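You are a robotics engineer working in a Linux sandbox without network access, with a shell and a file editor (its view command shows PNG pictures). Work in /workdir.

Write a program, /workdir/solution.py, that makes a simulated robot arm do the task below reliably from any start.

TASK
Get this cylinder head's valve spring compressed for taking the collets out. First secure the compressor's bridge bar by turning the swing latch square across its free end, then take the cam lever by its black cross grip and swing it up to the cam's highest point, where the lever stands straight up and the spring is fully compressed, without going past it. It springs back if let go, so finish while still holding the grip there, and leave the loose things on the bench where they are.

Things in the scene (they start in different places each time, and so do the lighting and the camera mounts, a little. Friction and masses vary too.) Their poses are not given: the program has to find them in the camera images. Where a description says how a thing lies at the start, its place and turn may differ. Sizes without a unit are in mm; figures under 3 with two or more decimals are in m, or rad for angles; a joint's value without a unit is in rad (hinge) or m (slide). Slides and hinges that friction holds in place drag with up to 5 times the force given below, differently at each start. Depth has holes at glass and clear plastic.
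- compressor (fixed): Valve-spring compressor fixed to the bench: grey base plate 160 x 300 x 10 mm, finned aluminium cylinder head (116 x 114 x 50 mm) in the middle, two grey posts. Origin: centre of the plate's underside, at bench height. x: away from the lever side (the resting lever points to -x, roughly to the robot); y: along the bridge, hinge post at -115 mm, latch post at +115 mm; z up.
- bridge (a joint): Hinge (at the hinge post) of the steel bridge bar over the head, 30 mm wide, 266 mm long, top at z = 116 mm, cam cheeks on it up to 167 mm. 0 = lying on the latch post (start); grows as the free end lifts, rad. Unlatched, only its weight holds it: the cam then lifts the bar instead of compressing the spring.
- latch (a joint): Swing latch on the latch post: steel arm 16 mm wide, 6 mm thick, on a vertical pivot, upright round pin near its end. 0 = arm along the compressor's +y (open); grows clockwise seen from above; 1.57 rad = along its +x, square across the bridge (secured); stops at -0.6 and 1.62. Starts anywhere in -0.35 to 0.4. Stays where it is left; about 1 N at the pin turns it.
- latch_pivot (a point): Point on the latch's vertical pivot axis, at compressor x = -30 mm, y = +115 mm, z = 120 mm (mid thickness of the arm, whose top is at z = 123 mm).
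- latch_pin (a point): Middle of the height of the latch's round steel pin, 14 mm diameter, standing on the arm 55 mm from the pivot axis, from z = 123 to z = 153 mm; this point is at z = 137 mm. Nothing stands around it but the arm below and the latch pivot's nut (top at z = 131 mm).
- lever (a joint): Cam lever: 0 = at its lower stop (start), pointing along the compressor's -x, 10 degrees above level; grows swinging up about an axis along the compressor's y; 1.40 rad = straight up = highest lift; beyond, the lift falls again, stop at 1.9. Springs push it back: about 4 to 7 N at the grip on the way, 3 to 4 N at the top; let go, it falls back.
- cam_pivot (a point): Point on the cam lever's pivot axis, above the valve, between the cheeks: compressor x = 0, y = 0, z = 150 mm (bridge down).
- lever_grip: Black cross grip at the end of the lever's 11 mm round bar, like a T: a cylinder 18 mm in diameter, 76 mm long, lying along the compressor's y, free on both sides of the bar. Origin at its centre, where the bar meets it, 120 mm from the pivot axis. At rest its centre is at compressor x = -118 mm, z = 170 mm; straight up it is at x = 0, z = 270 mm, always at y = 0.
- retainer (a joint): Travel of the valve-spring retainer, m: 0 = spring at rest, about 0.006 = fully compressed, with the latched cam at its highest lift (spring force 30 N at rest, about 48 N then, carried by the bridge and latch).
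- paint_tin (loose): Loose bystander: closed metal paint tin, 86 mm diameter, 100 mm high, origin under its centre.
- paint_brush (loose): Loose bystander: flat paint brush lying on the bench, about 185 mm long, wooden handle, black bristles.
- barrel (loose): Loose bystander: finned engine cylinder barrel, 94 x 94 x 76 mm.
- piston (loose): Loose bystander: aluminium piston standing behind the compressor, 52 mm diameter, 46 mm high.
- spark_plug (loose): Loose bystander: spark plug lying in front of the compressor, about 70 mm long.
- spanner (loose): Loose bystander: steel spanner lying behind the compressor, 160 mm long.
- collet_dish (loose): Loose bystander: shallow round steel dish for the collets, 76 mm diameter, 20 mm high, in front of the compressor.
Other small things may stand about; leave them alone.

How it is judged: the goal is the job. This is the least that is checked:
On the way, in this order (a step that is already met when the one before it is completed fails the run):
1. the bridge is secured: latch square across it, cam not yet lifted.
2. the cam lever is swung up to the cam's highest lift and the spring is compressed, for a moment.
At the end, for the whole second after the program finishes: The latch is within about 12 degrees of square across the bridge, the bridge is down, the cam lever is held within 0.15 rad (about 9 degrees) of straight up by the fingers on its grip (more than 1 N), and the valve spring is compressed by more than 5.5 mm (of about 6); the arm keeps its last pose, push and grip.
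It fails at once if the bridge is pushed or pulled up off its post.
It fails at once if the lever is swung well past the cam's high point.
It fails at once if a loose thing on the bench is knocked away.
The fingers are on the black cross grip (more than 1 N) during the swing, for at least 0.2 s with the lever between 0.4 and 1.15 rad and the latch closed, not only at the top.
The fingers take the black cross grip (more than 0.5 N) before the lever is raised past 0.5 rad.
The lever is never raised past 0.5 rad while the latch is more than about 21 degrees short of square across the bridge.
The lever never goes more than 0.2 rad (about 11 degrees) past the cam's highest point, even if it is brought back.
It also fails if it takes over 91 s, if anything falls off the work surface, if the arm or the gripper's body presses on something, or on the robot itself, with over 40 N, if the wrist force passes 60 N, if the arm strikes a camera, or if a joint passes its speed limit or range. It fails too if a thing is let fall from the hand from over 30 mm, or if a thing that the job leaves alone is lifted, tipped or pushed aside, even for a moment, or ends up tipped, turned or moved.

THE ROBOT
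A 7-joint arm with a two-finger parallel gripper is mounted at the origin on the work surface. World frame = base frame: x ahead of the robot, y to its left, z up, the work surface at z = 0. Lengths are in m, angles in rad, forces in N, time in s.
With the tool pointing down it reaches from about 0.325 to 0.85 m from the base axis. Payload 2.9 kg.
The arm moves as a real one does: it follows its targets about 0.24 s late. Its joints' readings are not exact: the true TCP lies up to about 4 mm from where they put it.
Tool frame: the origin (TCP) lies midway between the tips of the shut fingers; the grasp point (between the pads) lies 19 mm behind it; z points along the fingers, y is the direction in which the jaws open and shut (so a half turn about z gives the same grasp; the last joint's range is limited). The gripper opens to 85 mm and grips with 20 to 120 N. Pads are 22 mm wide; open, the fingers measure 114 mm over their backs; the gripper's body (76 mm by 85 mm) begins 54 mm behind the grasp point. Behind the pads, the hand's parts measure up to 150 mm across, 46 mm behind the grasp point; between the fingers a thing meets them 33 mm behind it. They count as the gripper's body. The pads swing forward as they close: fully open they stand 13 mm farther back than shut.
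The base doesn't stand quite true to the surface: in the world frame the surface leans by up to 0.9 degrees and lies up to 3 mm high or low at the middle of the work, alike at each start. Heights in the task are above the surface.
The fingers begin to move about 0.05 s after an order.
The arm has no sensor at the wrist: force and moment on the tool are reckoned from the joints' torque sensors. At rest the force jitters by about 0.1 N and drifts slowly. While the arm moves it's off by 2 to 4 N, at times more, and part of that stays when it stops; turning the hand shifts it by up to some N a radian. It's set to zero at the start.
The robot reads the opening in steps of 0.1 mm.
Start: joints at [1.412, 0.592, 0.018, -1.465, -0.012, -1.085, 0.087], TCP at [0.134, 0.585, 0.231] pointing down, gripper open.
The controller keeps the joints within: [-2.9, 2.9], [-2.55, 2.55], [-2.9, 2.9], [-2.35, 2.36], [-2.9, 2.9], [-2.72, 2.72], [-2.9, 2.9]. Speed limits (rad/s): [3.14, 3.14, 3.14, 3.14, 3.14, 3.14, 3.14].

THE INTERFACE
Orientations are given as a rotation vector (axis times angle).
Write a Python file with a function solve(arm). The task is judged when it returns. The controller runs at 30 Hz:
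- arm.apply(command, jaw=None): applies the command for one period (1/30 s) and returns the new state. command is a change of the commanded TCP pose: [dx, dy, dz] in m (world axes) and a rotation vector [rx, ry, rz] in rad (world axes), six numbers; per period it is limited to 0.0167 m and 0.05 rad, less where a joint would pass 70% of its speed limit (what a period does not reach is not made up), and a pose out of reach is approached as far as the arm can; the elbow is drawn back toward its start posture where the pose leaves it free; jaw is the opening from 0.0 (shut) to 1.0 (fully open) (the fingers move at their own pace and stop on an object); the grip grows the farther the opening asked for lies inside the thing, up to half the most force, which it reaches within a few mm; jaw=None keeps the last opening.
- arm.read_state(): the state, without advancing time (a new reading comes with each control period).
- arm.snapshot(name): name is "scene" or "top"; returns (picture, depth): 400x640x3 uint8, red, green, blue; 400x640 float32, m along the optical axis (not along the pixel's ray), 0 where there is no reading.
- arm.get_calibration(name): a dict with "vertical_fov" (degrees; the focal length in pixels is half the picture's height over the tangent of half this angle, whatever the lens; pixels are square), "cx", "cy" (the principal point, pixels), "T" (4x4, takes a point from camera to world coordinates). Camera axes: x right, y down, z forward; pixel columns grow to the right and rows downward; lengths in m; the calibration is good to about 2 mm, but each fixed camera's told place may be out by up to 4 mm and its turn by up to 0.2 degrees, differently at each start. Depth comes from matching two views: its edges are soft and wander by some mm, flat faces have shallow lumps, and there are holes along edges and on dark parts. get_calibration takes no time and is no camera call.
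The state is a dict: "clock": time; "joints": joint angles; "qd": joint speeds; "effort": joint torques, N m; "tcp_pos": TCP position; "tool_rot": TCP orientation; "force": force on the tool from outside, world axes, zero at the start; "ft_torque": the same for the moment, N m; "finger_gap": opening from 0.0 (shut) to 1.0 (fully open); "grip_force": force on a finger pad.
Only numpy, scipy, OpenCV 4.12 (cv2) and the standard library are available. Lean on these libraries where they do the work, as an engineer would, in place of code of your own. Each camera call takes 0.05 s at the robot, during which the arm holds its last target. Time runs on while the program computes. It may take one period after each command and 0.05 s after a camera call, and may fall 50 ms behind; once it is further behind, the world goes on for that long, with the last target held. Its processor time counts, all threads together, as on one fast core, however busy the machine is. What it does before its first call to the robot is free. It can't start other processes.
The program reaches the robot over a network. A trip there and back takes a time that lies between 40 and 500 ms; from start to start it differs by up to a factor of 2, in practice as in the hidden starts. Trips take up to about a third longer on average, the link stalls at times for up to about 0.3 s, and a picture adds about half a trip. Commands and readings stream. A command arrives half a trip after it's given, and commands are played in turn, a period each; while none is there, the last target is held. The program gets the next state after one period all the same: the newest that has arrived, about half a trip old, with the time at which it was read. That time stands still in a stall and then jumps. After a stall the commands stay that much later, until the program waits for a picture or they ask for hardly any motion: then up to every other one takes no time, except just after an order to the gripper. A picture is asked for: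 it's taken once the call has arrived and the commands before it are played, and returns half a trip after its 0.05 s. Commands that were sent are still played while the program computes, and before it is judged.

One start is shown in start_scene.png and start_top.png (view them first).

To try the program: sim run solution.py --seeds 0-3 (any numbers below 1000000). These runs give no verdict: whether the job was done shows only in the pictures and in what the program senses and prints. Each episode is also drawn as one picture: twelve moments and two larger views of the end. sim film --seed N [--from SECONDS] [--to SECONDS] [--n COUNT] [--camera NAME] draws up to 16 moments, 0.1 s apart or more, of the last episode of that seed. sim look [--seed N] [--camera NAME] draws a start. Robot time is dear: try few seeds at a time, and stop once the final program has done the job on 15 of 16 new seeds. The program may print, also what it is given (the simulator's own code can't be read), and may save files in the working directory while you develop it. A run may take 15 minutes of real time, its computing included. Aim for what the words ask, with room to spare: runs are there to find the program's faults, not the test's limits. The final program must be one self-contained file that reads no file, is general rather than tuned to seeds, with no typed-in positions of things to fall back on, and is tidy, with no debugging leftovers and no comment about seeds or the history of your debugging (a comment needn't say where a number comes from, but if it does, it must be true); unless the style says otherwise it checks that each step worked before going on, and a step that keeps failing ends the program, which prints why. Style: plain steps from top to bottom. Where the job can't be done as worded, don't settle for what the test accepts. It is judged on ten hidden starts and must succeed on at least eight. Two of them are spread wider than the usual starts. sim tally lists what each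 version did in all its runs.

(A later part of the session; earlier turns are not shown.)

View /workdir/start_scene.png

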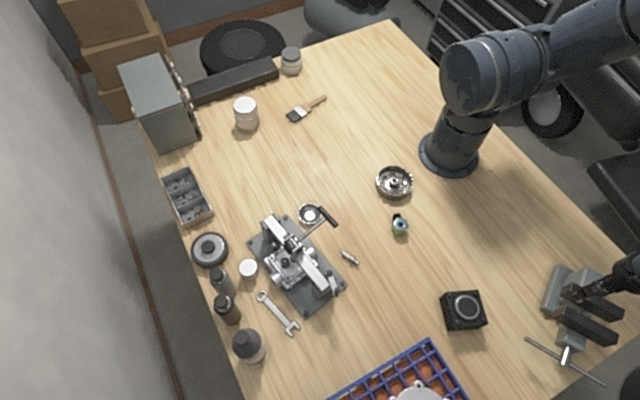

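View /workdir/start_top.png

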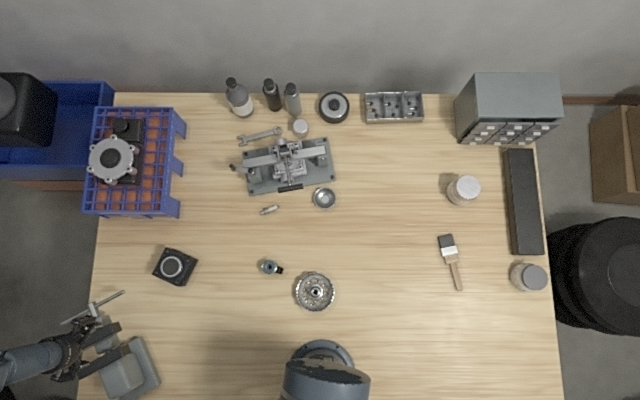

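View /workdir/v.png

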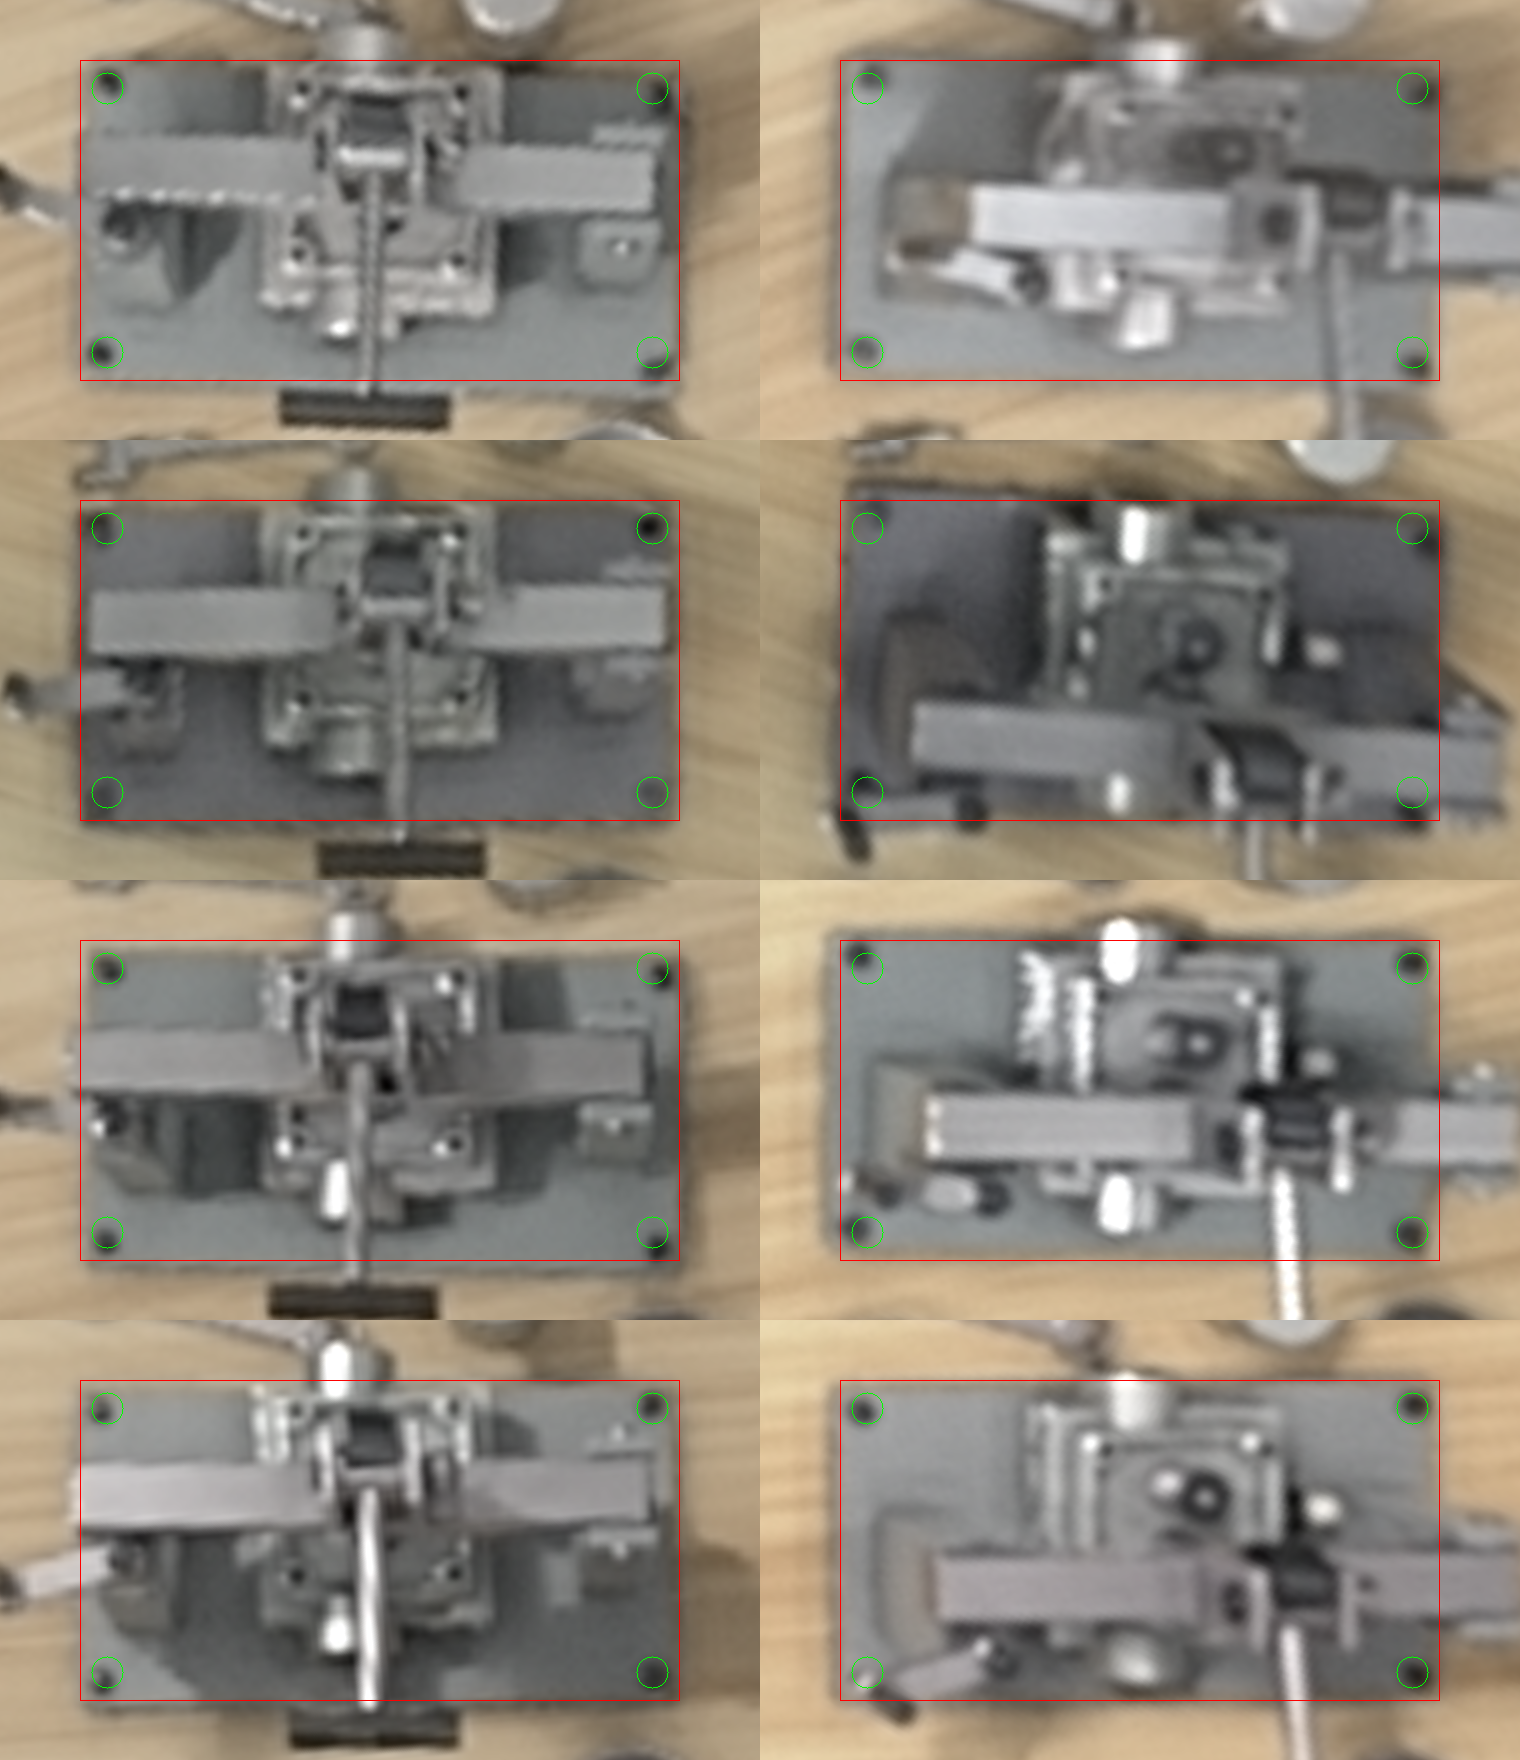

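```bash
cd /workdir; cat > solution.py <<'E'
"""Latch the valve-spring compressor's bridge, then swing its cam lever upright and hold it."""
import cv2
import numpy as np
from scipy.optimize import brute
from scipy.spatial.transform import Rotation as Rot

# The compressor in its own frame (m, rad).
PLATE_HALF = (0.080, 0.150)
BRIDGE_HALF, BRIDGE_TOP = (0.015, 0.133), 0.116
LATCH_PIVOT = np.array([-0.030, 0.115, 0.0])
LATCH_SQUARE, LATCH_STOP = np.pi / 2, 1.62
PIN_ARM, PIN_RADIUS = 0.055, 0.007
CAM_PIVOT = np.array([0.0, 0.0, 0.150])
LEVER_LENGTH, LEVER_UPRIGHT = 0.120, 1.40
GRIP_RADIUS, GRIP_HALF_LENGTH = 0.009, 0.038
X, Y, Z = np.eye(3)

# The robot.
RATE = 30
JAW_SPAN = 0.085
SHUT_HALF_THICKNESS = 0.007

# How the job is done.
TRAVEL_HEIGHT = 0.30
CLEAR_HEIGHT = 0.21
PUSH_HEIGHT = 0.134     # fingertips beside the pin, above the latch arm
GRIP_SIDE = 0.024       # the pads take the cross grip this far beside the lever's bar
GRIP_DEPTH = 0.026      # and with its axis this far behind the fingertips
TRIES = 3


class StepFailed(Exception):
    pass


def grip_centre(lever):
    """Centre of the cross grip at a lever angle."""
    lean = LEVER_UPRIGHT - lever
    return CAM_PIVOT + LEVER_LENGTH * np.array([-np.sin(lean), 0.0, np.cos(lean)])


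# ---------------------------------------------------------------- seeing

class View:
    """Averaged pictures from one camera, with the bench plane as that camera sees it."""

    def __init__(self, arm, name, shots):
        pictures, depths = map(np.array, zip(*[arm.snapshot(name) for _ in range(shots)]))
        cal = arm.get_calibration(name)
        self.picture = pictures.mean(0, dtype=np.float32)
        self.mount = np.asarray(cal["T"])
        self.centre = np.array([cal["cx"], cal["cy"]])
        self.focal = depths.shape[1] / 2 / np.tan(np.radians(cal["vertical_fov"]) / 2)

        count = (depths > 0).sum(0)
        v, u = np.nonzero(2 * count >= shots)
        rays = np.c_[(np.c_[u, v] - self.centre) / self.focal, np.ones(len(u))]
        self.points = (rays * (depths.sum(0)[v, u] / count[v, u])[:, None]) @ self.mount[:3, :3].T + self.mount[:3, 3]
        self.plane = bench_plane(self.points)

    def colours(self, points):
        """Colours seen at world points."""
        p = (points - self.mount[:3, 3]) @ self.mount[:3, :3]
        pixels = (p[:, :2] / p[:, 2:] * self.focal + self.centre).astype(np.float32)
        return cv2.remap(self.picture, pixels[None], None, cv2.INTER_CUBIC)[0]


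class Frame:
    """A frame standing on the bench plane z = a x + b y + c, at pose (x, y, yaw)."""

    def __init__(self, plane, pose):
        self.origin = np.array([pose[0], pose[1], plane @ [pose[0], pose[1], 1.0]])
        self.turn = Rot.from_rotvec([plane[1], -plane[0], 0.0]) * Rot.from_rotvec(pose[2] * Z)

    def to_world(self, points):
        return self.turn.apply(points) + self.origin

    def to_local(self, points):
        return self.turn.apply(points - self.origin, inverse=True)


def bench_plane(points):
    """Fit z = a x + b y + c to the bare bench within the arm's reach."""
    p = points[(abs(points[:, 2]) < 0.025) & (abs(np.hypot(points[:, 0], points[:, 1]) - 0.55) < 0.3)][::5]
    rows = np.c_[p[:, :2], np.ones(len(p))]
    keep = np.ones(len(p), bool)
    for tolerance in (0.012, 0.008, 0.005, 0.005, 0.005):
        plane = np.linalg.lstsq(rows[keep], p[keep, 2], rcond=None)[0]
        keep = abs(rows @ plane - p[:, 2]) < tolerance
    return plane


def match_shape(view):
    """Rough pose and match score of the compressor, from three height slices of the scene."""
    cell, half = 0.004, 40
    corner, shape = np.array([0.1, -0.7]), np.array([220, 350])
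    points = Frame(view.plane, (0, 0, 0)).to_local(view.points)
    slices = []
    for low, high in ((0.040, 0.085), (0.100, 0.130), (0.145, 0.195)):
        p = points[(points[:, 2] > low) & (points[:, 2] < high)]
        slices.append(np.histogram2d(p[:, 0], p[:, 1], shape, np.c_[corner, corner + cell * shape])[0] > 0)
    scene = np.dstack(slices).astype(np.float32)

    x, y = np.mgrid[-half:half + 1, -half:half + 1] * cell

    def box(centre_x, half_x, half_y):
        return (abs(x - centre_x) < half_x) & (abs(y) < half_y)

    grip_x = grip_centre(0)[0]
    head, bridge, cam = box(0, 0.058, 0.057), box(0, *BRIDGE_HALF), box(0, 0.020, 0.022)
    lever = box(grip_x / 2, -grip_x / 2, 0.0055) | box(grip_x, GRIP_RADIUS, GRIP_HALF_LENGTH)
    model = np.dstack([head & ~bridge, bridge & ~cam, cam | lever]).astype(np.float32)

    best_score, best_pose = -1.0, None
    for yaw in range(-72, 73, 3):
        turned = cv2.warpAffine(model, cv2.getRotationMatrix2D((half, half), yaw, 1), x.shape)
        _, score, _, (col, row) = cv2.minMaxLoc(cv2.matchTemplate(scene, turned, cv2.TM_CCOEFF_NORMED))
        if score > best_score:
            best_score = score
            best_pose = np.r_[corner + cell * (np.array([row, col]) + half + 0.5), np.radians(yaw)]
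    return best_pose, best_score


def match_edges(view, pose):
    """Refine a pose by laying the outlines of plate, bridge and grip on the picture's edges."""
    outlines = ((0.005 * Z, PLATE_HALF), (BRIDGE_TOP * Z, BRIDGE_HALF),
                (grip_centre(0), (GRIP_RADIUS, GRIP_HALF_LENGTH)))
    points, normals = [], []
    for centre, (half_x, half_y) in outlines:
        for normal, distance, along, reach in ((X, half_x, Y, half_y), (Y, half_y, X, half_x)):
            for s in np.linspace(-reach, reach, int(reach / 0.002) + 2)[1:-1]:
                points += [centre + s * along + side * distance * normal for side in (-1, 1)]
                normals += [normal, normal]
    across = 0.002 * np.array(normals)
    pairs = np.r_[points + across, points - across]

    def cost(candidate):
        one, other = np.split(view.colours(Frame(view.plane, candidate).to_world(pairs)), 2)
        return -np.sqrt(np.linalg.norm(one - other, axis=1)).mean()

    for span, steps in (((0.010, 0.010, 0.06), 9), ((0.002, 0.002, 0.012), 7)):
        pose = brute(cost, np.c_[pose - span, pose + span].tolist(), Ns=steps, finish=None)
    return pose


def latch_angle(view, frame):
    """Latch angle from the depth points on its pin, or None if the pin is not seen."""
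    p = frame.to_local(view.points) - LATCH_PIVOT
    angle = np.arctan2(p[:, 0], p[:, 1])
    pin = ((abs(np.hypot(p[:, 0], p[:, 1]) - PIN_ARM) < 0.016) & (p[:, 2] > 0.128) & (p[:, 2] < 0.165)
           & (angle > -0.8) & (angle < 1.9))
    return float(np.median(angle[pin])) if pin.sum() >= 4 else None
E
cat > v5.py <<'E'
import pickle,glob,time
from solution import *
class A:
    def __init__(s,d):s.d=d;s.i=0
    def snapshot(s,n):s.i+=1;return s.d[n][s.i%len(s.d[n])]
    def get_calibration(s,n):return s.d[n+'_cal']
rows=[]
for i,fn in enumerate(sorted(glob.glob('data/g*.pkl'))):
    d=pickle.load(open(fn,'rb'));row=[]
    for n in('top','scene'):
        t=time.process_time();v=View(A(d),n,2);p0,s=match_shape(v);p=match_edges(v,p0);F=Frame(v.plane,p);a=latch_angle(v,F)
        print(i,n,round(s,2),p0.round(4),p.round(4),a,round(time.process_time()-t,2))
        im=cv2.resize(v.picture[...,::-1].astype('u1'),None,fx=5,fy=5,interpolation=cv2.INTER_CUBIC)
        def px(P):
            q=(F.to_world(P)-v.mount[:3,3])@v.mount[:3,:3];return ((q[:,:2]/q[:,2:]*v.focal+v.centre)*5+2).astype('i4')
        for c,(hx,hy) in((.005*Z,PLATE_HALF),(BRIDGE_TOP*Z,BRIDGE_HALF),(grip_centre(0),(.009,.038))):
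            cv2.polylines(im,[px(c+np.array([[hx,hy,0],[-hx,hy,0],[-hx,-hy,0],[hx,-hy,0]]))],True,(0,0,255))
        cv2.polylines(im,[px(LATCH_PIVOT+np.array([[0,0,.123],[.055*np.sin(a),.055*np.cos(a),.123],[.055*np.sin(a),.055*np.cos(a),.153]]))],False,(0,255,0))
        u,w=px(np.array([[-.02,.01,.07]]))[0];row.append(im[w-330:w+330,u-380:u+380])
    rows.append(np.hstack(row))
cv2.imwrite('v.png',cv2.resize(np.vstack(rows),None,fx=.75,fy=.75,interpolation=cv2.INTER_AREA))
E
python3 v5.py
```

View /workdir/v.png

```text
0 top 0.6 [ 0.602  -0.106  -0.3665] [ 0.5988 -0.101  -0.3625] 0.35557816026355715 0.83
0 scene 0.6 [ 0.59   -0.106  -0.3665] [ 0.5887 -0.1035 -0.3925] 0.15464683190302686 0.87
1 top 0.6 [ 0.558  -0.022   0.3142] [ 0.5548 -0.0188  0.3032] -0.1275009926582177 0.86
1 scene 0.54 [ 0.562  -0.026   0.3142] [ 0.562  -0.026   0.2922] -0.07412435870928312 0.86
2 top 0.61 [ 0.59    0.03   -0.2094] [ 0.585   0.0307 -0.2134] 0.09112678839676233 0.87
2 scene 0.59 [ 0.578   0.034  -0.1571] [ 0.578   0.0358 -0.2211] 0.11750708618829019 0.86
3 top 0.58 [ 0.61   -0.022  -0.0524] [ 0.6075 -0.022  -0.0714] -0.3557791178960219 0.87
3 scene 0.56 [ 0.61   -0.018  -0.0524] [ 0.6082 -0.013  -0.0674] -0.2729535360964843 0.86
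```

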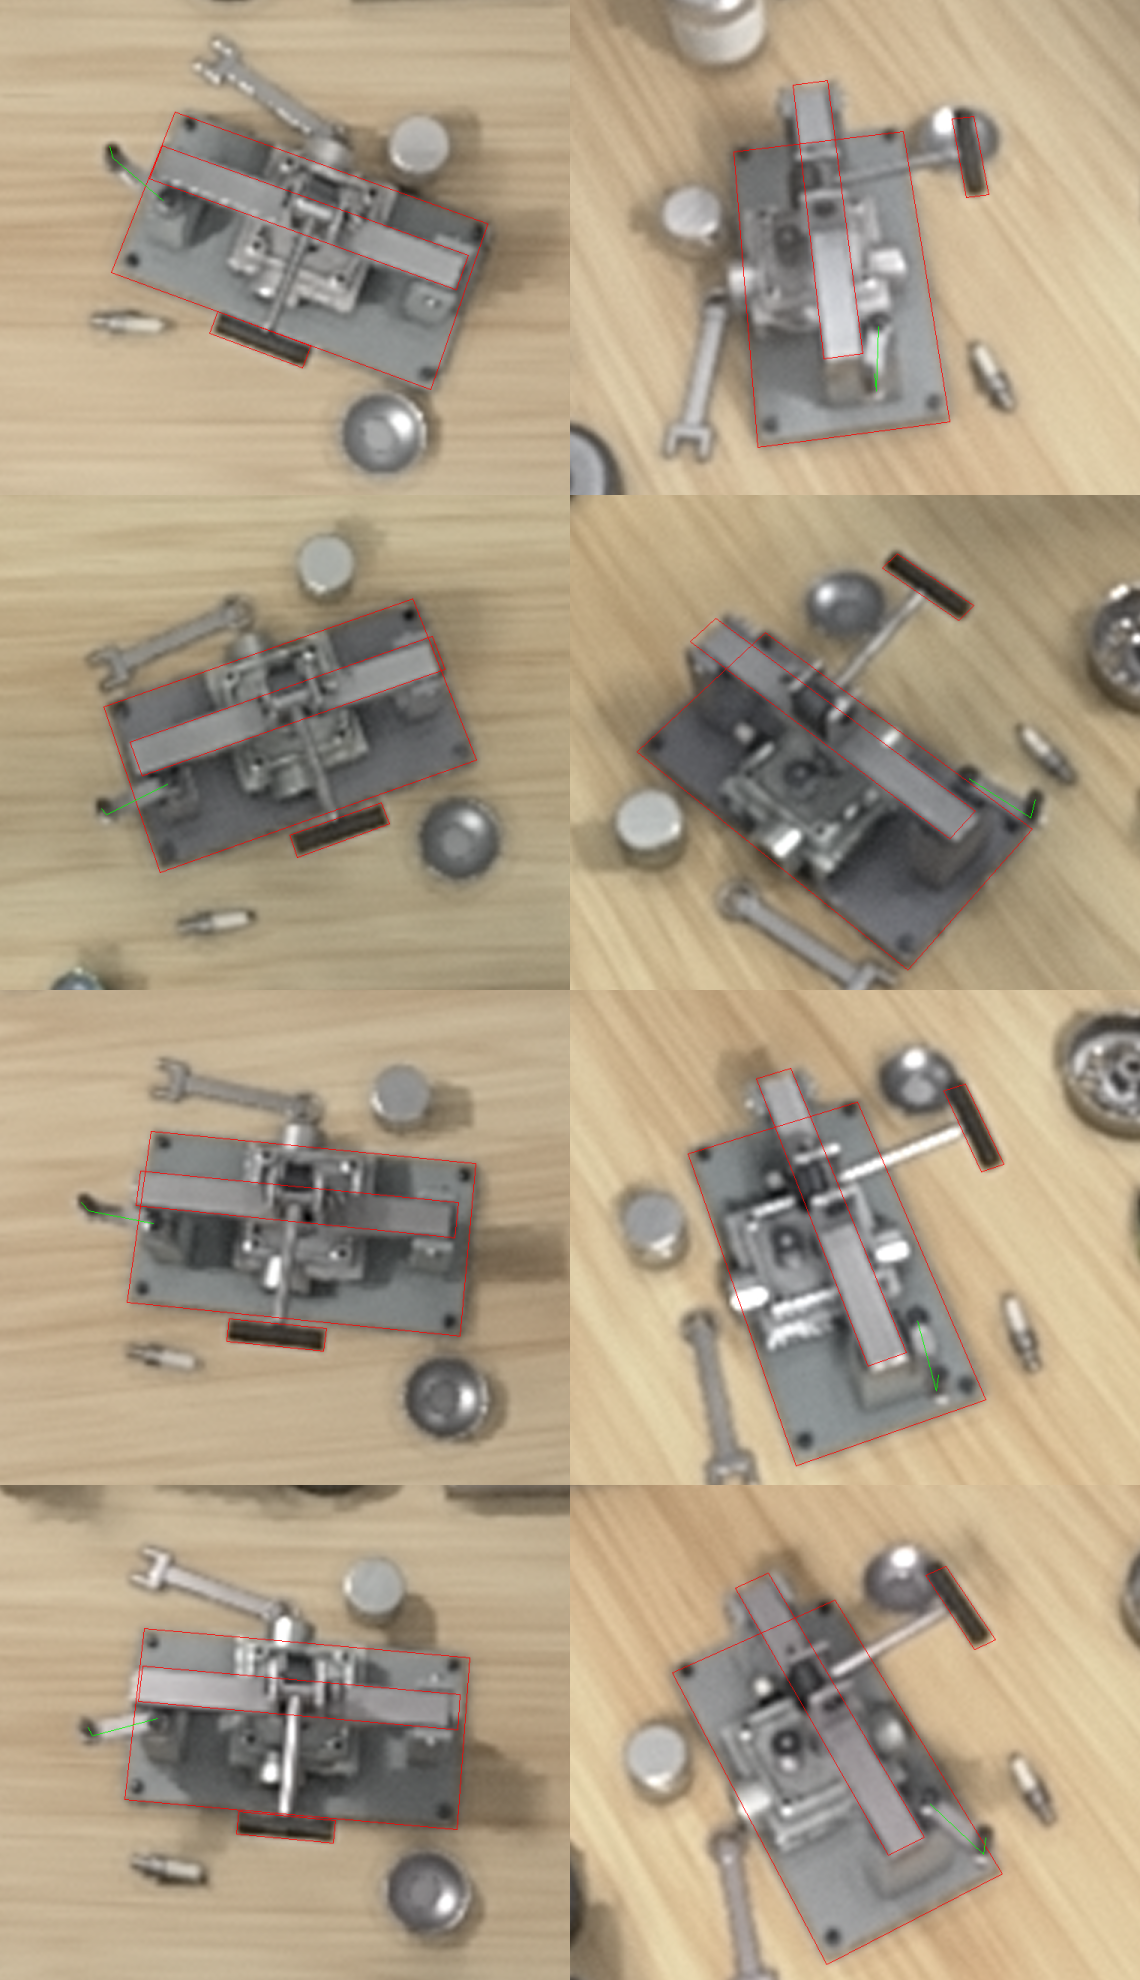

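```bash
cd /workdir; cp solution.py see.py; cat > act.py <<'E'


def locate(arm):
    """The compressor's frame, each camera's own estimate of its pose, and the latch angle."""
    for _ in range(TRIES):
        planes, poses, angles, weights = [], {}, [], []
        for name, weight in CAMERA_WEIGHTS.items():
            view = View(arm, name, 3)
            pose, score = match_shape(view)
            if score < 0.35:
                continue
            poses[name] = match_edges(view, pose)
            planes.append(view.plane)
            weights.append(weight)
            angles.append(latch_angle(view, Frame(view.plane, poses[name])))
        angles = [a for a in angles if a is not None]
        found = list(poses.values())
        if angles and (np.ptp(found, axis=0) < (0.025, 0.025, 0.08)).all():
            return Frame(np.mean(planes, axis=0), np.average(found, axis=0, weights=weights)), poses, np.mean(angles)
    raise StepFailed("the cameras did not find the compressor and its latch, or disagree on where it is")


# ---------------------------------------------------------------- moving

class Hand:
    """The gripper, pointing down, driven in the compressor's frame.

    heading is the jaws' direction, clockwise from the compressor's x like the latch angle.
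    """

    def __init__(self, arm, frame):
        self.arm, self.frame = arm, frame
        self.state = arm.read_state()
        self.target = frame.to_local(self.state["tcp_pos"])
        self.turn = Rot.from_rotvec(self.state["tool_rot"])
        self.heading = 0.0
        self.gap = JAW_SPAN
        self.bias = np.zeros(3)

    def position(self):
        return self.frame.to_local(self.state["tcp_pos"])

    def force(self):
        return self.frame.turn.apply(self.state["force"], inverse=True) - self.bias

    def attitude(self, heading):
        return self.frame.turn * Rot.from_rotvec((np.pi / 2 - heading) * Z) * Rot.from_rotvec(np.pi * X)

    def step(self, target, turn=None):
        """Command one control period."""
        turn = self.turn if turn is None else turn
        command = np.r_[self.frame.turn.apply(target - self.target), (turn * self.turn.inv()).as_rotvec()]
        self.state = self.arm.apply(command, jaw=self.gap / JAW_SPAN)
        self.target, self.turn = np.array(target), turn

    def hold(self, seconds):
        """Stay put; returns the mean force meanwhile."""
        forces = []
        for _ in range(int(seconds * RATE)):
            self.step(self.target)
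            forces.append(self.force())
        return np.mean(forces, axis=0)

    def settle(self):
        """Wait for the arm to come to rest."""
        self.hold(0.7)
        for _ in range(3 * RATE):
            clock = self.state["clock"]
            self.step(self.target)
            if self.state["clock"] > clock and np.abs(self.state["qd"]).max() < 0.015:
                break

    def zero_force(self):
        self.bias = self.bias + self.hold(0.3)

    def move(self, goal, heading=None, speed=0.2, force_limit=25.0):
        start, first = self.target, self.turn
        swing = np.zeros(3) if heading is None else (self.attitude(heading) * first.inv()).as_rotvec()
        for s in ramp(max(np.linalg.norm(goal - start) / speed, np.linalg.norm(swing) / 0.6, 0.4)):
            self.step(start + s * (goal - start), Rot.from_rotvec(s * swing) * first)
            if np.linalg.norm(self.force()) > force_limit:
                raise StepFailed(f"the hand ran into something at {self.position().round(3)}")


def ramp(seconds):
    """A smooth run from 0 to 1, one value per control period."""
    t = np.linspace(0, 1, int(seconds * RATE) + 1)[1:]
    return t * t * (3 - 2 * t)


def above(point, height):
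    return np.r_[point[:2], height]


def pusher(angle):
    """Where the shut fingers just touch the latch pin from behind, and the way they push."""
    outward = np.array([np.sin(angle), np.cos(angle), 0.0])
    forward = np.array([np.cos(angle), -np.sin(angle), 0.0])
    return LATCH_PIVOT + PIN_ARM * outward - (PIN_RADIUS + SHUT_HALF_THICKNESS) * forward + PUSH_HEIGHT * Z, forward


def solve(arm):
    frame, poses, angle = locate(arm)
    print(poses, angle)
    hand = Hand(arm, frame)
    mark('start', hand)
    hand.move(above(hand.target, TRAVEL_HEIGHT))
    hand.gap = 0.0
    touch, forward = pusher(angle)
    behind = touch - 0.02 * forward
    hand.move(above(behind, TRAVEL_HEIGHT), angle)
    hand.move(above(behind, 0.18))
    hand.settle(); mark('over', hand)
    hand.zero_force()
    hand.move(behind, speed=0.04)
    mark('down', hand)
    hand.move(touch, speed=0.03)
    for s in ramp(4.0):
        a = angle + s * (1.40 - angle)
        hand.step(pusher(a)[0], hand.attitude(a))
    hand.settle(); mark('arc', hand)
    hand.zero_force()
    for a in np.arange(1.40, 1.9, 0.003 / PIN_ARM / RATE):
        hand.step(pusher(a)[0], hand.attitude(min(a, LATCH_STOP)))
        if -hand.force() @ pusher(a)[1] > 9:
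            break
    mark('stop %.3f' % a, hand)
    hand.settle(); mark('stop2', hand)
    hand.move(hand.target - 0.012 * pusher(LATCH_STOP)[1], speed=0.02, force_limit=50)
    hand.move(above(hand.target, CLEAR_HEIGHT), speed=0.1)
    hand.gap = 0.05
    take = grip_centre(0) - GRIP_SIDE * Y - GRIP_DEPTH * Z
    hand.move(above(take, CLEAR_HEIGHT), 0.0, speed=0.1)
    hand.settle(); mark('over grip', hand)
    for n in poses:
        v = View(arm, n, 2); print(n, latch_angle(v, Frame(v.plane, poses[n])))
    hand.zero_force()
    hand.move(take, speed=0.04)
    hand.settle(); hand.zero_force(); mark('at grip', hand)
    for g in np.r_[np.linspace(0.04, 0.017, 5 * RATE), [0.017] * 45]:
        hand.gap = g
        hand.step(hand.target + X * hand.force()[0] * 0.00015 / RATE)
    mark('gripped', hand)
    start = hand.target - grip_centre(0)
    give = np.zeros(3)
    for s in ramp(14.0):
        a = s * LEVER_UPRIGHT
        radial = (grip_centre(a) - CAM_PIVOT) / LEVER_LENGTH
        give += radial * (hand.force() @ radial) * 0.00012 / RATE
        hand.step(start + grip_centre(a) + give + 0.5 * GRIP_RADIUS * a * Z)
        if np.linalg.norm(hand.force()) > 40:
            print('abort'); break
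    hand.settle(); mark('top', hand); print(give)
E
cat > log.py <<'E'

import pickle as _p, os as _os
_L=[];_M=[]
def mark(n,h):
    _M.append((n,len(_L)));print(n,'t=%.1f'%h.state['clock'],'tgt',(h.target*1e3).round(1),'err',((h.position()-h.target)*1e3).round(1),'F',h.force().round(1),'gap %.1f grip %.1f'%(h.state['finger_gap']*85,h.state['grip_force']),'rot',((Rot.from_rotvec(h.state['tool_rot'])*h.turn.inv()).as_rotvec()).round(3),h.state['joints'].round(2))
_step=Hand.step
def _s(self,*a,**k):
    _step(self,*a,**k);s=self.state
    _L.append(np.r_[s['clock'],self.target*1e3,self.position()*1e3,self.force(),self.gap*1e3,s['finger_gap']*85,s['grip_force'],s['joints'],np.abs(s['qd']).max()])
Hand.step=_s
_solve=solve
def solve(arm):
    snaps={}
    sn=arm.snapshot
    class W:
        def __getattr__(s,n):return getattr(arm,n)
        def snapshot(s,n):
            r=sn(n);snaps.setdefault(n,[]).append(r);snaps[n+'_cal']=arm.get_calibration(n);return r
    try:_solve(W())
    finally:
        fn='/workdir/data/l%d.pkl'%_os.getpid();print(fn);_p.dump((np.array(_L),_M,snaps),open(fn,'wb'))
E
sed -i 's/^TRIES = 3/CAMERA_WEIGHTS = {"top": 2.0, "scene": 1.0}\nTRIES = 3/' see.py
cat see.py act.py log.py > dev.py; sim run dev.py --seeds 0; ls pics
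```

```text
seed 0: ran (61.68 s, 1.02 s of it while the program computed)
  peaks (forces smoothed over 0.04 s; joint_speed as a share of its limit): {'wrist_N': 23.59, 'joint_speed': 0.31}
  printed:
    {'top': array([ 0.59883333, -0.101     , -0.36251914]), 'scene': array([ 0.58866667, -0.1035    , -0.39251914])} 0.241639603584715
    start t=3.0 tgt [-682.4  468.8  220.7] err [0. 0. 0.] F [ 0.7 -0.4 -0.2] gap 85.0 grip 0.0 rot [0. 0. 0.] [ 1.41  0.59  0.02 -1.47 -0.01 -1.08  0.09]
    over t=10.0 tgt [-49.9 176.5 180. ] err [0.6 3.4 2.3] F [ 2.2 -0.7  0.7] gap 0.0 grip 0.0 rot [ 0.004 -0.005 -0.001] [ 0.2   0.69 -0.   -1.43  0.02 -1.03 -0.76]
    down t=11.4 tgt [-49.9 176.5 134. ] err [ 0.6  3.5 20.8] F [-0.8  0.9 -2.3] gap 0.0 grip 0.0 rot [ 0.005 -0.005 -0.001] [ 0.19  0.72  0.01 -1.46  0.   -0.97 -0.75]
    arc t=19.8 tgt [ 21.8 138.1 134. ] err [-0.8  2.3 -0.8] F [ 9.7  0.1 -2.6] gap -0.0 grip 2.4 rot [-0.004  0.004 -0.002] [ 0.08  0.82  0.04 -1.31 -0.03 -1.02  0.33]
    stop 1.715 t=25.9 tgt [ 26.4 121.  134. ] err [-1.7  9.2 -0.7] F [-0.6  9.2  1.3] gap -0.0 grip 8.1 rot [0.001 0.003 0.   ] [ 0.05  0.82  0.06 -1.32 -0.04 -1.02  0.53]
    stop2 t=26.6 tgt [ 26.4 121.  134. ] err [-1.7  9.1 -0.7] F [-1.2 11.9  1.4] gap -0.0 grip 9.8 rot [0.003 0.002 0.002] [ 0.04  0.81  0.07 -1.32 -0.05 -1.02  0.53]
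    over grip t=34.3 tgt [-118.3  -24.   210. ] err [0.6 3.4 2.3] F [-11.    0.9   2.1] gap 50.0 grip 0.0 rot [ 0.006 -0.004 -0.001] [-0.06  0.43 -0.03 -1.81  0.03 -0.91 -1.3 ]
    top None
    scene 1.6020916358114612
    at grip t=38.9 tgt [-118.3  -24.   144.4] err [-0.3  3.1  1.9] F [ 0.2  0.2 -0.2] gap 50.0 grip 0.0 rot [ 0.006 -0.002 -0.001] [-0.02  0.55 -0.08 -1.85  0.08 -0.75 -1.34]
    gripped t=45.4 tgt [-118.7  -24.   144.4] err [0.6 3.5 2.3] F [2.  0.3 1.4] gap 17.4 grip 18.0 rot [ 0.005 -0.004 -0.001] [-0.    0.55 -0.11 -1.84  0.1  -0.76 -1.36]
    top t=60.2 tgt [  0.7 -24.  252.4] err [-2.7  2.6  6.9] F [-8.9 -3.2  1.7] gap 17.3 grip 16.1 rot [ 0.005 -0.004 -0.002] [-0.15  0.57  0.02 -1.42 -0.   -1.16 -1.32]
    [0.00114653 0.         0.00209974]
    /workdir/data/l2598.pkl
seed 0 drawn, picture: /workdir/pics/film_5_0.png
1 run
film_5_0.png
```

View /workdir/pics/film_5_0.png

```bash
cd /workdir; cat > pl.py <<'E'
import pickle,sys,numpy as np
np.set_printoptions(linewidth=200,suppress=True,precision=1)
L,M,_=pickle.load(open(sys.argv[1],'rb'));t0,t1,k=map(float,sys.argv[2:5])
for r in L[(L[:,0]>t0)&(L[:,0]<t1)][::int(k)]:print('%.2f'%r[0],r[1:4],'err',r[4:7]-r[1:4],'F',r[7:10],r[10:13],'%.3f'%r[-1])
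E
python3 pl.py data/l2598.pkl 10 62 12
```

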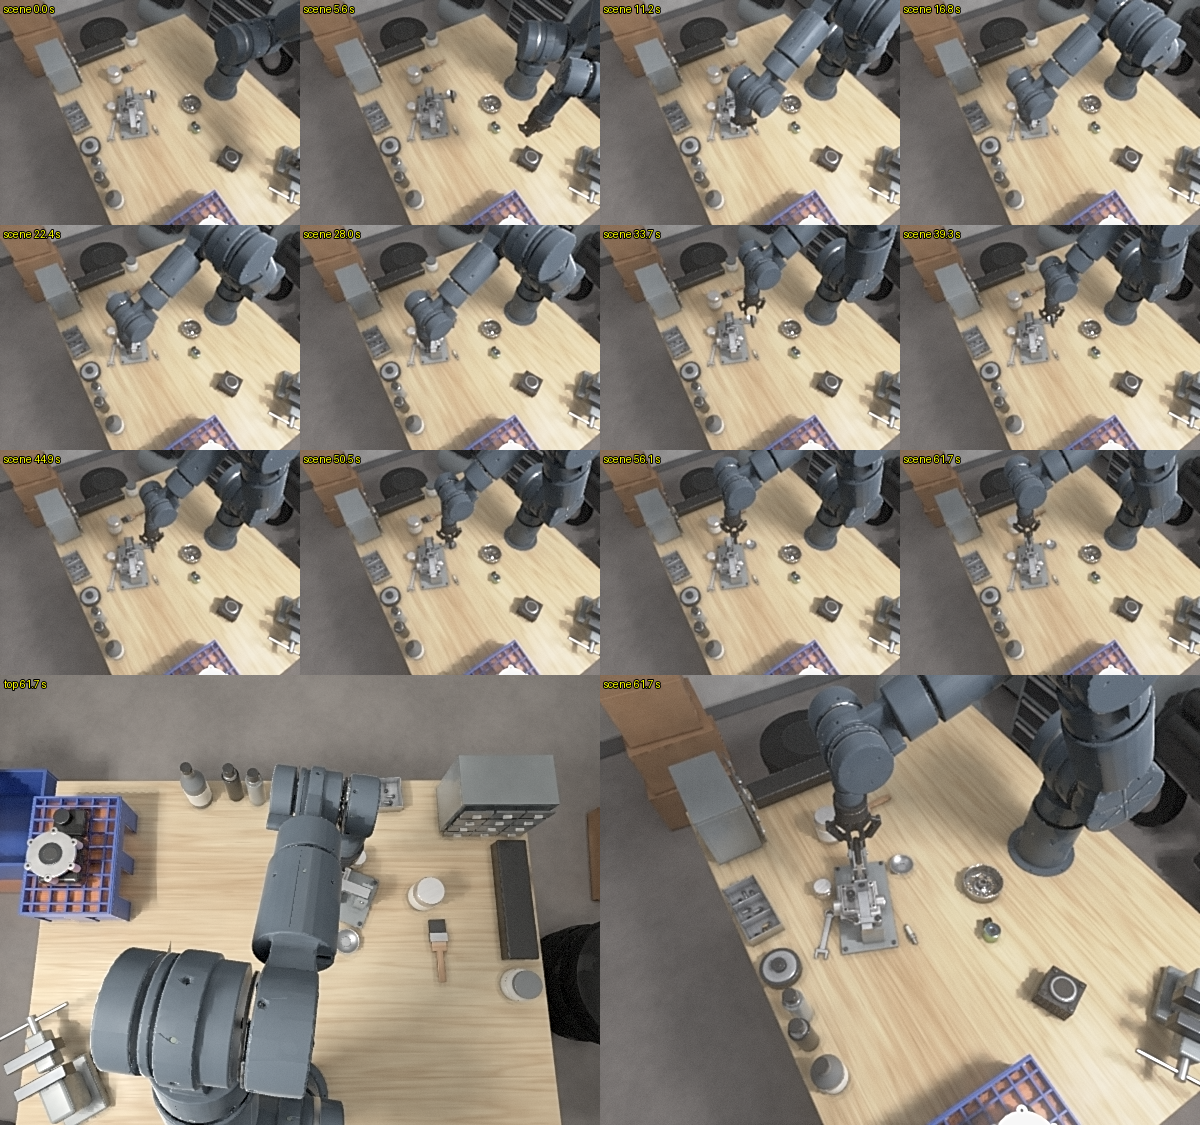

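```text
10.01 [-49.9 176.5 180. ] err [0.6 3.4 2.3] F [ 2.2 -0.7  0.7] [0. 0. 0.] 0.014
10.40 [-49.9 176.5 179. ] err [0.6 3.4 3.3] F [ 0.  0. -0.] [0. 0. 0.] 0.014
10.81 [-49.9 176.5 161. ] err [ 0.8  3.5 20.8] F [-0.2  0.1  0.5] [0. 0. 0.] 0.027
11.20 [-49.9 176.5 139. ] err [ 2.3  4.5 34.3] F [-0.8  0.2 -1.5] [0. 0. 0.] 0.107
11.59 [-46.8 175.8 134. ] err [-2.4  4.2 12.1] F [-0.5  1.6 -1.3] [0. 0. 0.] 0.093
12.01 [-31.6 172.  134. ] err [-16.8   6.8   2.4] F [ 1.1  1.  -2.1] [0. 0. 0.] 0.038
12.41 [-29.4 171.8 134. ] err [-4.2  4.6  1.6] F [-5.2  3.1 -0.3] [ 0.  -0.   1.9] 0.093
12.80 [-25.1 171.5 134. ] err [-5.   4.3  1.8] F [-4.9  4.1 -3.4] [ 0.  -0.   2.2] 0.088
13.18 [-18.3 170.5 134. ] err [-7.7  5.8  1.8] F [-4.7  1.  -1.8] [ 0.  -0.   2.2] 0.185
13.61 [-10.1 168.1 134. ] err [-6.9  5.9  2.4] F [-2.5  5.4 -3.1] [ 0.  -0.   2.3] 0.282
14.00 [ -1.4 164.  134. ] err [-6.8  7.2  2.5] F [-1.   6.8 -2.1] [ 0.  -0.   2.3] 0.343
14.41 [  6.6 158.4 134. ] err [-6.2  9.3  2.5] F [ 1.8  3.7 -1.7] [ 0.  -0.   2.3] 0.373
14.79 [ 13.1 151.9 134. ] err [-6.1 12.3  2.4] F [ 2.2  2.6 -2.1] [ 0.  -0.   2.3] 0.377
15.20 [ 17.8 145.6 134. ] err [-4.7 14.5  2.4] F [2.7 0.5 0.5] [ 0.  -0.   2.3] 0.346
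15.58 [ 20.6 140.7 134. ] err [-1.9 13.8  2.5] F [ 6.2  0.5 -2.3] [ 0.  -0.   2.4] 0.293
15.97 [ 21.8 138.3 134. ] err [ 0.9 11.1  2.7] F [ 7.3  3.6 -3.5] [ 0.  -0.   2.5] 0.210
16.40 [ 21.8 138.1 134. ] err [3.7 5.3 2.7] F [ 7.   0.5 -1. ] [ 0.  -0.   2.5] 0.096
16.80 [ 21.8 138.1 134. ] err [ 2.2  4.3 -1.1] F [ 7.5  0.6 -0.2] [ 0.  -0.   2.4] 0.052
17.19 [ 21.8 138.1 134. ] err [ 1.6  3.9 -1. ] F [ 9.1  0.8 -2.4] [ 0.  -0.   2.4] 0.040
17.61 [ 21.8 138.1 134. ] err [ 1.   3.5 -0.9] F [ 9.  -0.2 -3.2] [ 0.  -0.   2.4] 0.035
17.99 [ 21.8 138.1 134. ] err [ 0.5  3.2 -0.9] F [ 9.  -0.  -2.9] [ 0.  -0.   2.4] 0.030
18.40 [ 21.8 138.1 134. ] err [ 0.1  3.  -0.8] F [ 9.4 -0.3 -3. ] [ 0.  -0.   2.4] 0.027
18.78 [ 21.8 138.1 134. ] err [-0.2  2.8 -0.8] F [ 9.2 -0.1 -2.7] [ 0.  -0.   2.4] 0.022
19.21 [ 21.8 138.1 134. ] err [-0.5  2.5 -0.8] F [ 9.7 -0.3 -2.9] [ 0.  -0.   2.4] 0.022
19.59 [ 21.8 138.1 134. ] err [-0.7  2.4 -0.8] F [ 9.7 -0.  -2.9] [ 0.  -0.   2.4] 0.016
20.01 [ 21.8 138.1 134. ] err [-0.9  2.2 -0.8] F [ 9.5  0.1 -2.6] [ 0.  -0.   2.4] 0.015
20.39 [ 22.2 137.3 134. ] err [-1.4  3.  -0.8] F [ 0.1 -0.   0.2] [ 0.  -0.   2.4] 0.011
20.80 [ 22.7 136.1 134. ] err [-1.6  3.5 -0.8] F [0.4 0.5 0.1] [ 0.  -0.   2.4] 0.045
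21.21 [ 23.1 135.  134. ] err [-1.6  3.6 -0.7] F [0.2 0.3 0.6] [ 0.  -0.   2.4] 0.051
21.58 [ 23.5 133.8 134. ] err [-1.6  3.8 -0.7] F [-0.2  0.8  0.2] [ 0.  -0.   2.4] 0.050
22.00 [ 23.9 132.7 134. ] err [-1.5  3.9 -0.7] F [-0.   0.9  0.3] [ 0.  -0.   2.4] 0.049
22.41 [ 24.3 131.5 134. ] err [-1.5  4.1 -0.7] F [-0.2  1.1  0.6] [ 0.  -0.   2.4] 0.045
22.80 [ 24.7 130.3 134. ] err [-1.6  4.6 -0.7] F [0.3 1.1 0. ] [ 0.  -0.   2.4] 0.044
23.21 [ 25.  129.1 134. ] err [-1.4  4.8 -0.7] F [ 0.1 -0.1  0.4] [ 0.  -0.   2.4] 0.049
23.59 [ 25.3 127.9 134. ] err [-1.3  5.  -0.7] F [ 0.8 -0.8  0.4] [ 0.  -0.   2.4] 0.051
23.99 [ 25.5 126.7 134. ] err [-1.2  5.2 -0.7] F [ 0.3 -1.5 -0.6] [ 0.  -0.   2.4] 0.049
24.38 [ 25.8 125.5 134. ] err [-1.4  5.2 -0.9] F [ 2.3 -1.7  2.7] [ 0.  -0.   2.8] 0.049
24.80 [ 26.  124.2 134. ] err [-1.4  6.3 -0.9] F [0.1 2.3 3.3] [ 0.  -0.   4.4] 0.019
25.19 [ 26.2 123.  134. ] err [-1.5  7.4 -0.7] F [ 0.8  5.3 -0.2] [ 0.  -0.   6.2] 0.014
25.60 [ 26.3 121.8 134. ] err [-1.7  8.5 -0.7] F [ 1.4  8.  -0.3] [ 0.  -0.   7.6] 0.010
25.98 [ 26.4 121.  134. ] err [-1.8  9.2 -0.7] F [-0.1  9.9  1.2] [ 0.  -0.   8.5] 0.008
26.39 [ 26.4 121.  134. ] err [-1.7  9.1 -0.7] F [-1.2 11.7  1.7] [ 0.  -0.   9.5] 0.017
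26.79 [ 26.6 124.1 134. ] err [-1.9  6.  -0.7] F [-0.9 12.1  1.1] [ 0. -0. 10.] 0.007
27.21 [ 27. 133. 134.] err [-2.3 -2.8 -0.7] F [-1.2 10.1  1.5] [ 0.  -0.   8.9] 0.018
27.61 [ 27.  133.  177.2] err [ -2.1  -2.7 -43.9] F [-1.8  6.8  2.6] [ 0.  -0.   7.1] 0.032
27.99 [ 26.8 132.7 210. ] err [ -2.9  -2.4 -70. ] F [-4.  -1.3 -6.1] [50.  -0.   3.3] 0.226
28.39 [ 15.5 120.5 210. ] err [12.9 14.2 -9.5] F [-2.2 -6.1  1.6] [50.   1.3  0. ] 0.176
28.80 [ -8.3  94.8 210. ] err [32.4 41.3  4. ] F [-3.1 -3.9  1.3] [50. 50.  0.] 0.270
29.19 [-38.9  61.7 210. ] err [46.4 55.1  3.3] F [-3.1 -5.6  1. ] [50. 50.  0.] 0.609
29.61 [-70.7  27.4 210. ] err [51.6 60.   4.3] F [-4.6 -2.6 -0.7] [50. 50.  0.] 0.873
30.01 [-98.   -2.1 210. ] err [48.  55.6  5. ] F [-5.1 -0.2  1.1] [50. 50.  0.] 0.962
30.41 [-115.2  -20.7  210. ] err [35.5 39.8  5.8] F [-7.   0.9  0.8] [50. 50.  0.] 0.885
30.79 [-118.3  -24.   210. ] err [15.9 18.6  6.2] F [-10.1   1.4   2.5] [50. 50.  0.] 0.640
31.21 [-118.3  -24.   210. ] err [3.3 5.5 5.8] F [-10.6   1.4   1.3] [50. 50.  0.] 0.192
31.61 [-118.3  -24.   210. ] err [-1.4  2.   4.2] F [-11.    0.5   1.3] [50. 50.  0.] 0.086
31.98 [-118.3  -24.   210. ] err [0.1 3.3 2. ] F [-10.5   0.9   1.6] [50. 50.  0.] 0.072
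32.39 [-118.3  -24.   210. ] err [1.2 3.7 2.3] F [-11.    1.1   1.9] [50. 50.  0.] 0.062
32.81 [-118.3  -24.   210. ] err [1.8 3.8 2.3] F [-11.2   0.6   2. ] [50. 50.  0.] 0.053
33.21 [-118.3  -24.   210. ] err [0.9 3.5 2.3] F [-11.2   0.7   2.4] [50. 50.  0.] 0.046
33.60 [-118.3  -24.   210. ] err [0.7 3.5 2.3] F [-10.8   0.8   2.2] [50. 50.  0.] 0.040
33.99 [-118.3  -24.   210. ] err [0.6 3.5 2.3] F [-10.9   0.8   2.2] [50. 50.  0.] 0.034
36.02 [-118.3  -24.   210. ] err [0.6 3.4 2.3] F [-11.    0.5   2.4] [50. 50.  0.] 0.002
36.42 [-118.3  -24.   208.1] err [0.7 3.3 4.3] F [-0.4  0.  -0.3] [50. 50.  0.] 0.015
36.83 [-118.3  -24.   191.8] err [-0.2  3.3 19.1] F [-0.2  0.4  0.7] [50. 50.  0.] 0.032
37.20 [-118.3  -24.   168.3] err [ 2.7  4.2 31.3] F [ 0.7 -1.3  0.6] [50. 50.  0.] 0.129
37.62 [-118.3  -24.   149.1] err [ 0.8  3.6 25.7] F [ 0.9 -1.2 -0.9] [50. 50.  0.] 0.143
38.03 [-118.3  -24.   144.4] err [0.6 3.5 9.5] F [-1.5  0.5 -0.5] [50. 50.  0.] 0.087
38.42 [-118.3  -24.   144.4] err [0.7 3.5 2.9] F [ 1.4 -0.4 -0.6] [50. 50.  0.] 0.013
38.83 [-118.3  -24.   144.4] err [-0.1  3.2  2.1] F [ 1.3 -0.3 -1.1] [50. 50.  0.] 0.012
39.23 [-118.3  -24.   144.4] err [-0.9  2.9  1.6] F [-0.6  0.7 -0.2] [38.8 48.6  0. ] 0.010
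39.63 [-118.3  -24.   144.4] err [-0.1  3.1  1.8] F [-0.8  1.   0.9] [36.9 38.1  0. ] 0.023
40.02 [-118.4  -24.   144.4] err [1.  3.5 2.3] F [-1.3  1.2  0.5] [35.1 36.3  0. ] 0.008
40.42 [-118.4  -24.   144.4] err [1.2 3.5 2.3] F [-1.4  1.2  0.6] [33.2 34.5  0. ] 0.005
40.83 [-118.5  -24.   144.4] err [1.3 3.6 2.3] F [-1.5  1.4  0.5] [31.4 32.6  0. ] 0.005
41.22 [-118.6  -24.   144.4] err [1.4 3.6 2.3] F [-1.5  1.3  0.6] [29.5 30.8  0. ] 0.004
41.59 [-118.7  -24.   144.4] err [1.  3.5 2.4] F [-1.   1.2  0.4] [27.7 29.1  0. ] 0.038
42.02 [-118.8  -24.   144.4] err [0.3 3.3 2.3] F [-1.1  1.3 -0. ] [25.8 27.1  0. ] 0.004
42.42 [-118.8  -24.   144.4] err [0.4 3.3 2.3] F [-1.4  0.9  0. ] [23.9 25.2  0. ] 0.019
42.83 [-118.9  -24.   144.4] err [1.  3.5 2.5] F [-0.7  0.9  0.6] [22.1 23.4  0. ] 0.003
43.21 [-118.9  -24.   144.4] err [0.9 3.5 2.5] F [-0.7  0.8  0.6] [20.2 21.6  0. ] 0.004
43.62 [-119.   -24.   144.4] err [0.8 3.5 2.4] F [-1.   1.   0.6] [18.4 19.7  0. ] 0.003
44.02 [-119.   -24.   144.4] err [1.  3.5 2.4] F [1.  0.6 0.1] [17.  17.9  1.5] 0.006
44.42 [-119.   -24.   144.4] err [0.9 3.5 2.5] F [1.2 0.2 0.2] [17.  17.4 17.9] 0.003
44.83 [-118.9  -24.   144.4] err [0.8 3.5 2.4] F [1.6 0.1 0.7] [17.  17.4 18. ] 0.003
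45.23 [-118.8  -24.   144.4] err [0.7 3.5 2.3] F [2.2 0.3 1.2] [17.  17.4 18. ] 0.003
45.56 [-118.7  -24.   144.5] err [0.6 3.5 2.2] F [2.1 0.4 1.7] [17.  17.4 18.1] 0.002
46.03 [-118.5  -24.   145.3] err [0.3 3.4 1.3] F [2.  1.  2.1] [17.  17.4 18.1] 0.002
46.42 [-118.1  -24.   146.9] err [-0.1  3.4  0.2] F [ 2.9  1.1 -1.9] [17.  17.4 17.9] 0.004
46.83 [-117.4  -24.   149.1] err [-0.6  3.4 -1.5] F [ 4.   1.1 -2.5] [17.  17.4 17.9] 0.012
47.22 [-116.6  -24.   152. ] err [-1.4  3.4 -3.6] F [ 4.3  1.2 -3.6] [17.  17.4 17.8] 0.018
47.62 [-115.4  -24.   155.5] err [-2.3  3.5 -5.3] F [ 5.3 -1.2 -5.8] [17.  17.3 17.7] 0.022
48.02 [-114.   -24.   159.5] err [-3.1  3.5 -5.9] F [ 7.1 -5.1 -7.1] [17.  17.3 17.8] 0.030
48.43 [-112.2  -24.   163.9] err [-4.2  3.6 -6.6] F [  6.8 -10.1  -9.2] [17.  17.3 17.7] 0.033
48.83 [-110.   -24.   168.7] err [-5.3  3.7 -7.3] F [ 5.4 -9.4 -8.9] [17.  17.3 17.6] 0.029
49.23 [-107.5  -24.   173.8] err [-6.5  3.8 -7.7] F [  3.5 -10.6  -8.6] [17.  17.3 17.5] 0.038
49.63 [-104.6  -24.   179.2] err [-7.6  3.8 -8. ] F [  3.1 -10.  -10.1] [17.  17.3 17.5] 0.040
50.03 [-101.4  -24.   184.7] err [-8.8  3.6 -8.3] F [ 0.7 -6.  -8.1] [17.  17.3 17.4] 0.042
50.42 [-97.9 -24.  190.4] err [-9.1  3.3 -7. ] F [-9.  -1.5 -4.2] [17.  17.3 17.8] 0.050
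50.73 [-94.3 -24.  196.4] err [-10.5   3.2  -8.4] F [-10.9  -1.2  -3.5] [17.  17.3 17.8] 0.047
51.23 [-90.3 -24.  202.3] err [-10.9   3.2  -7.9] F [-12.8  -1.6  -2.5] [17.  17.3 17.7] 0.042
51.63 [-86.  -24.  208.1] err [-11.8   3.1  -8. ] F [-13.   -0.5  -1.2] [17.  17.3 17.6] 0.049
52.03 [-81.2 -24.  213.8] err [-12.5   3.1  -7.8] F [-14.   -2.6  -1.1] [17.  17.3 17.6] 0.050
52.43 [-76.1 -24.  219.1] err [-13.2   3.   -7.5] F [-15.6  -3.3  -1.2] [17.  17.3 17.6] 0.048
52.83 [-70.8 -24.  224.2] err [-13.9   3.   -7.1] F [-14.4  -2.6   0.9] [17.  17.3 17.6] 0.050
53.20 [-65.2 -24.  229. ] err [-14.2   2.9  -6.4] F [-15.1  -2.2   3.8] [17.  17.3 17.4] 0.051
53.62 [-59.5 -24.  233.4] err [-13.1   2.9  -4.5] F [-13.3  -2.2   1.3] [17.  17.3 16.9] 0.053
54.02 [-53.5 -24.  237.1] err [-11.8   3.   -2.2] F [-7.9 -4.8 -5.1] [17.  17.3 16.4] 0.051
54.42 [-47.3 -24.  239.9] err [-10.2   3.    0.6] F [ -0.1  -4.1 -16.3] [17.  17.3 15.6] 0.048
54.83 [-40.9 -24.  241.7] err [-10.6   3.    2.3] F [ -2.1  -4.5 -16.2] [17.  17.3 15.8] 0.050
55.23 [-34.9 -24.  243.5] err [-11.1   2.9   3.3] F [-7.4 -3.9 -9.6] [17.  17.3 16.3] 0.049
55.62 [-29.2 -24.  245.2] err [-11.3   2.8   4.1] F [-10.   -3.2  -0.8] [17.  17.3 17. ] 0.045
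56.03 [-23.9 -24.  246.8] err [-10.6   2.8   4.8] F [-11.4  -4.    3.6] [17.  17.3 17.2] 0.045
56.42 [-18.9 -24.  248.2] err [-10.    2.7   5.3] F [-11.3  -4.4   4.4] [17.  17.3 17.2] 0.040
56.83 [-14.4 -24.  249.4] err [-9.2  2.7  5.8] F [-11.7  -4.6   6.2] [17.  17.3 17.1] 0.036
57.23 [-10.4 -24.  250.4] err [-8.5  2.7  6. ] F [-10.9  -4.3   6.8] [17.  17.3 16.9] 0.034
57.63 [ -6.9 -24.  251.1] err [-7.6  2.7  6.3] F [-10.3  -4.7   4.8] [17.  17.3 16.7] 0.031
58.02 [ -4.  -24.  251.6] err [-7.   2.6  6.4] F [-10.   -3.9   3.9] [17.  17.3 16.5] 0.026
58.43 [ -1.8 -24.  252. ] err [-6.   2.6  6.6] F [-9.5 -4.3  3.3] [17.  17.3 16.3] 0.020
58.82 [ -0.2 -24.  252.2] err [-5.2  2.6  6.7] F [-9.8 -3.   3.4] [17.  17.3 16.3] 0.016
59.22 [  0.6 -24.  252.4] err [-4.1  2.6  6.7] F [-9.7 -3.6  1.6] [17.  17.3 16.2] 0.010
59.62 [  0.7 -24.  252.4] err [-3.1  2.6  6.8] F [-9.3 -3.1  1.1] [17.  17.3 16.1] 0.005
60.03 [  0.7 -24.  252.4] err [-2.8  2.6  6.8] F [-9.2 -3.3  1.4] [17.  17.3 16.1] 0.004
```

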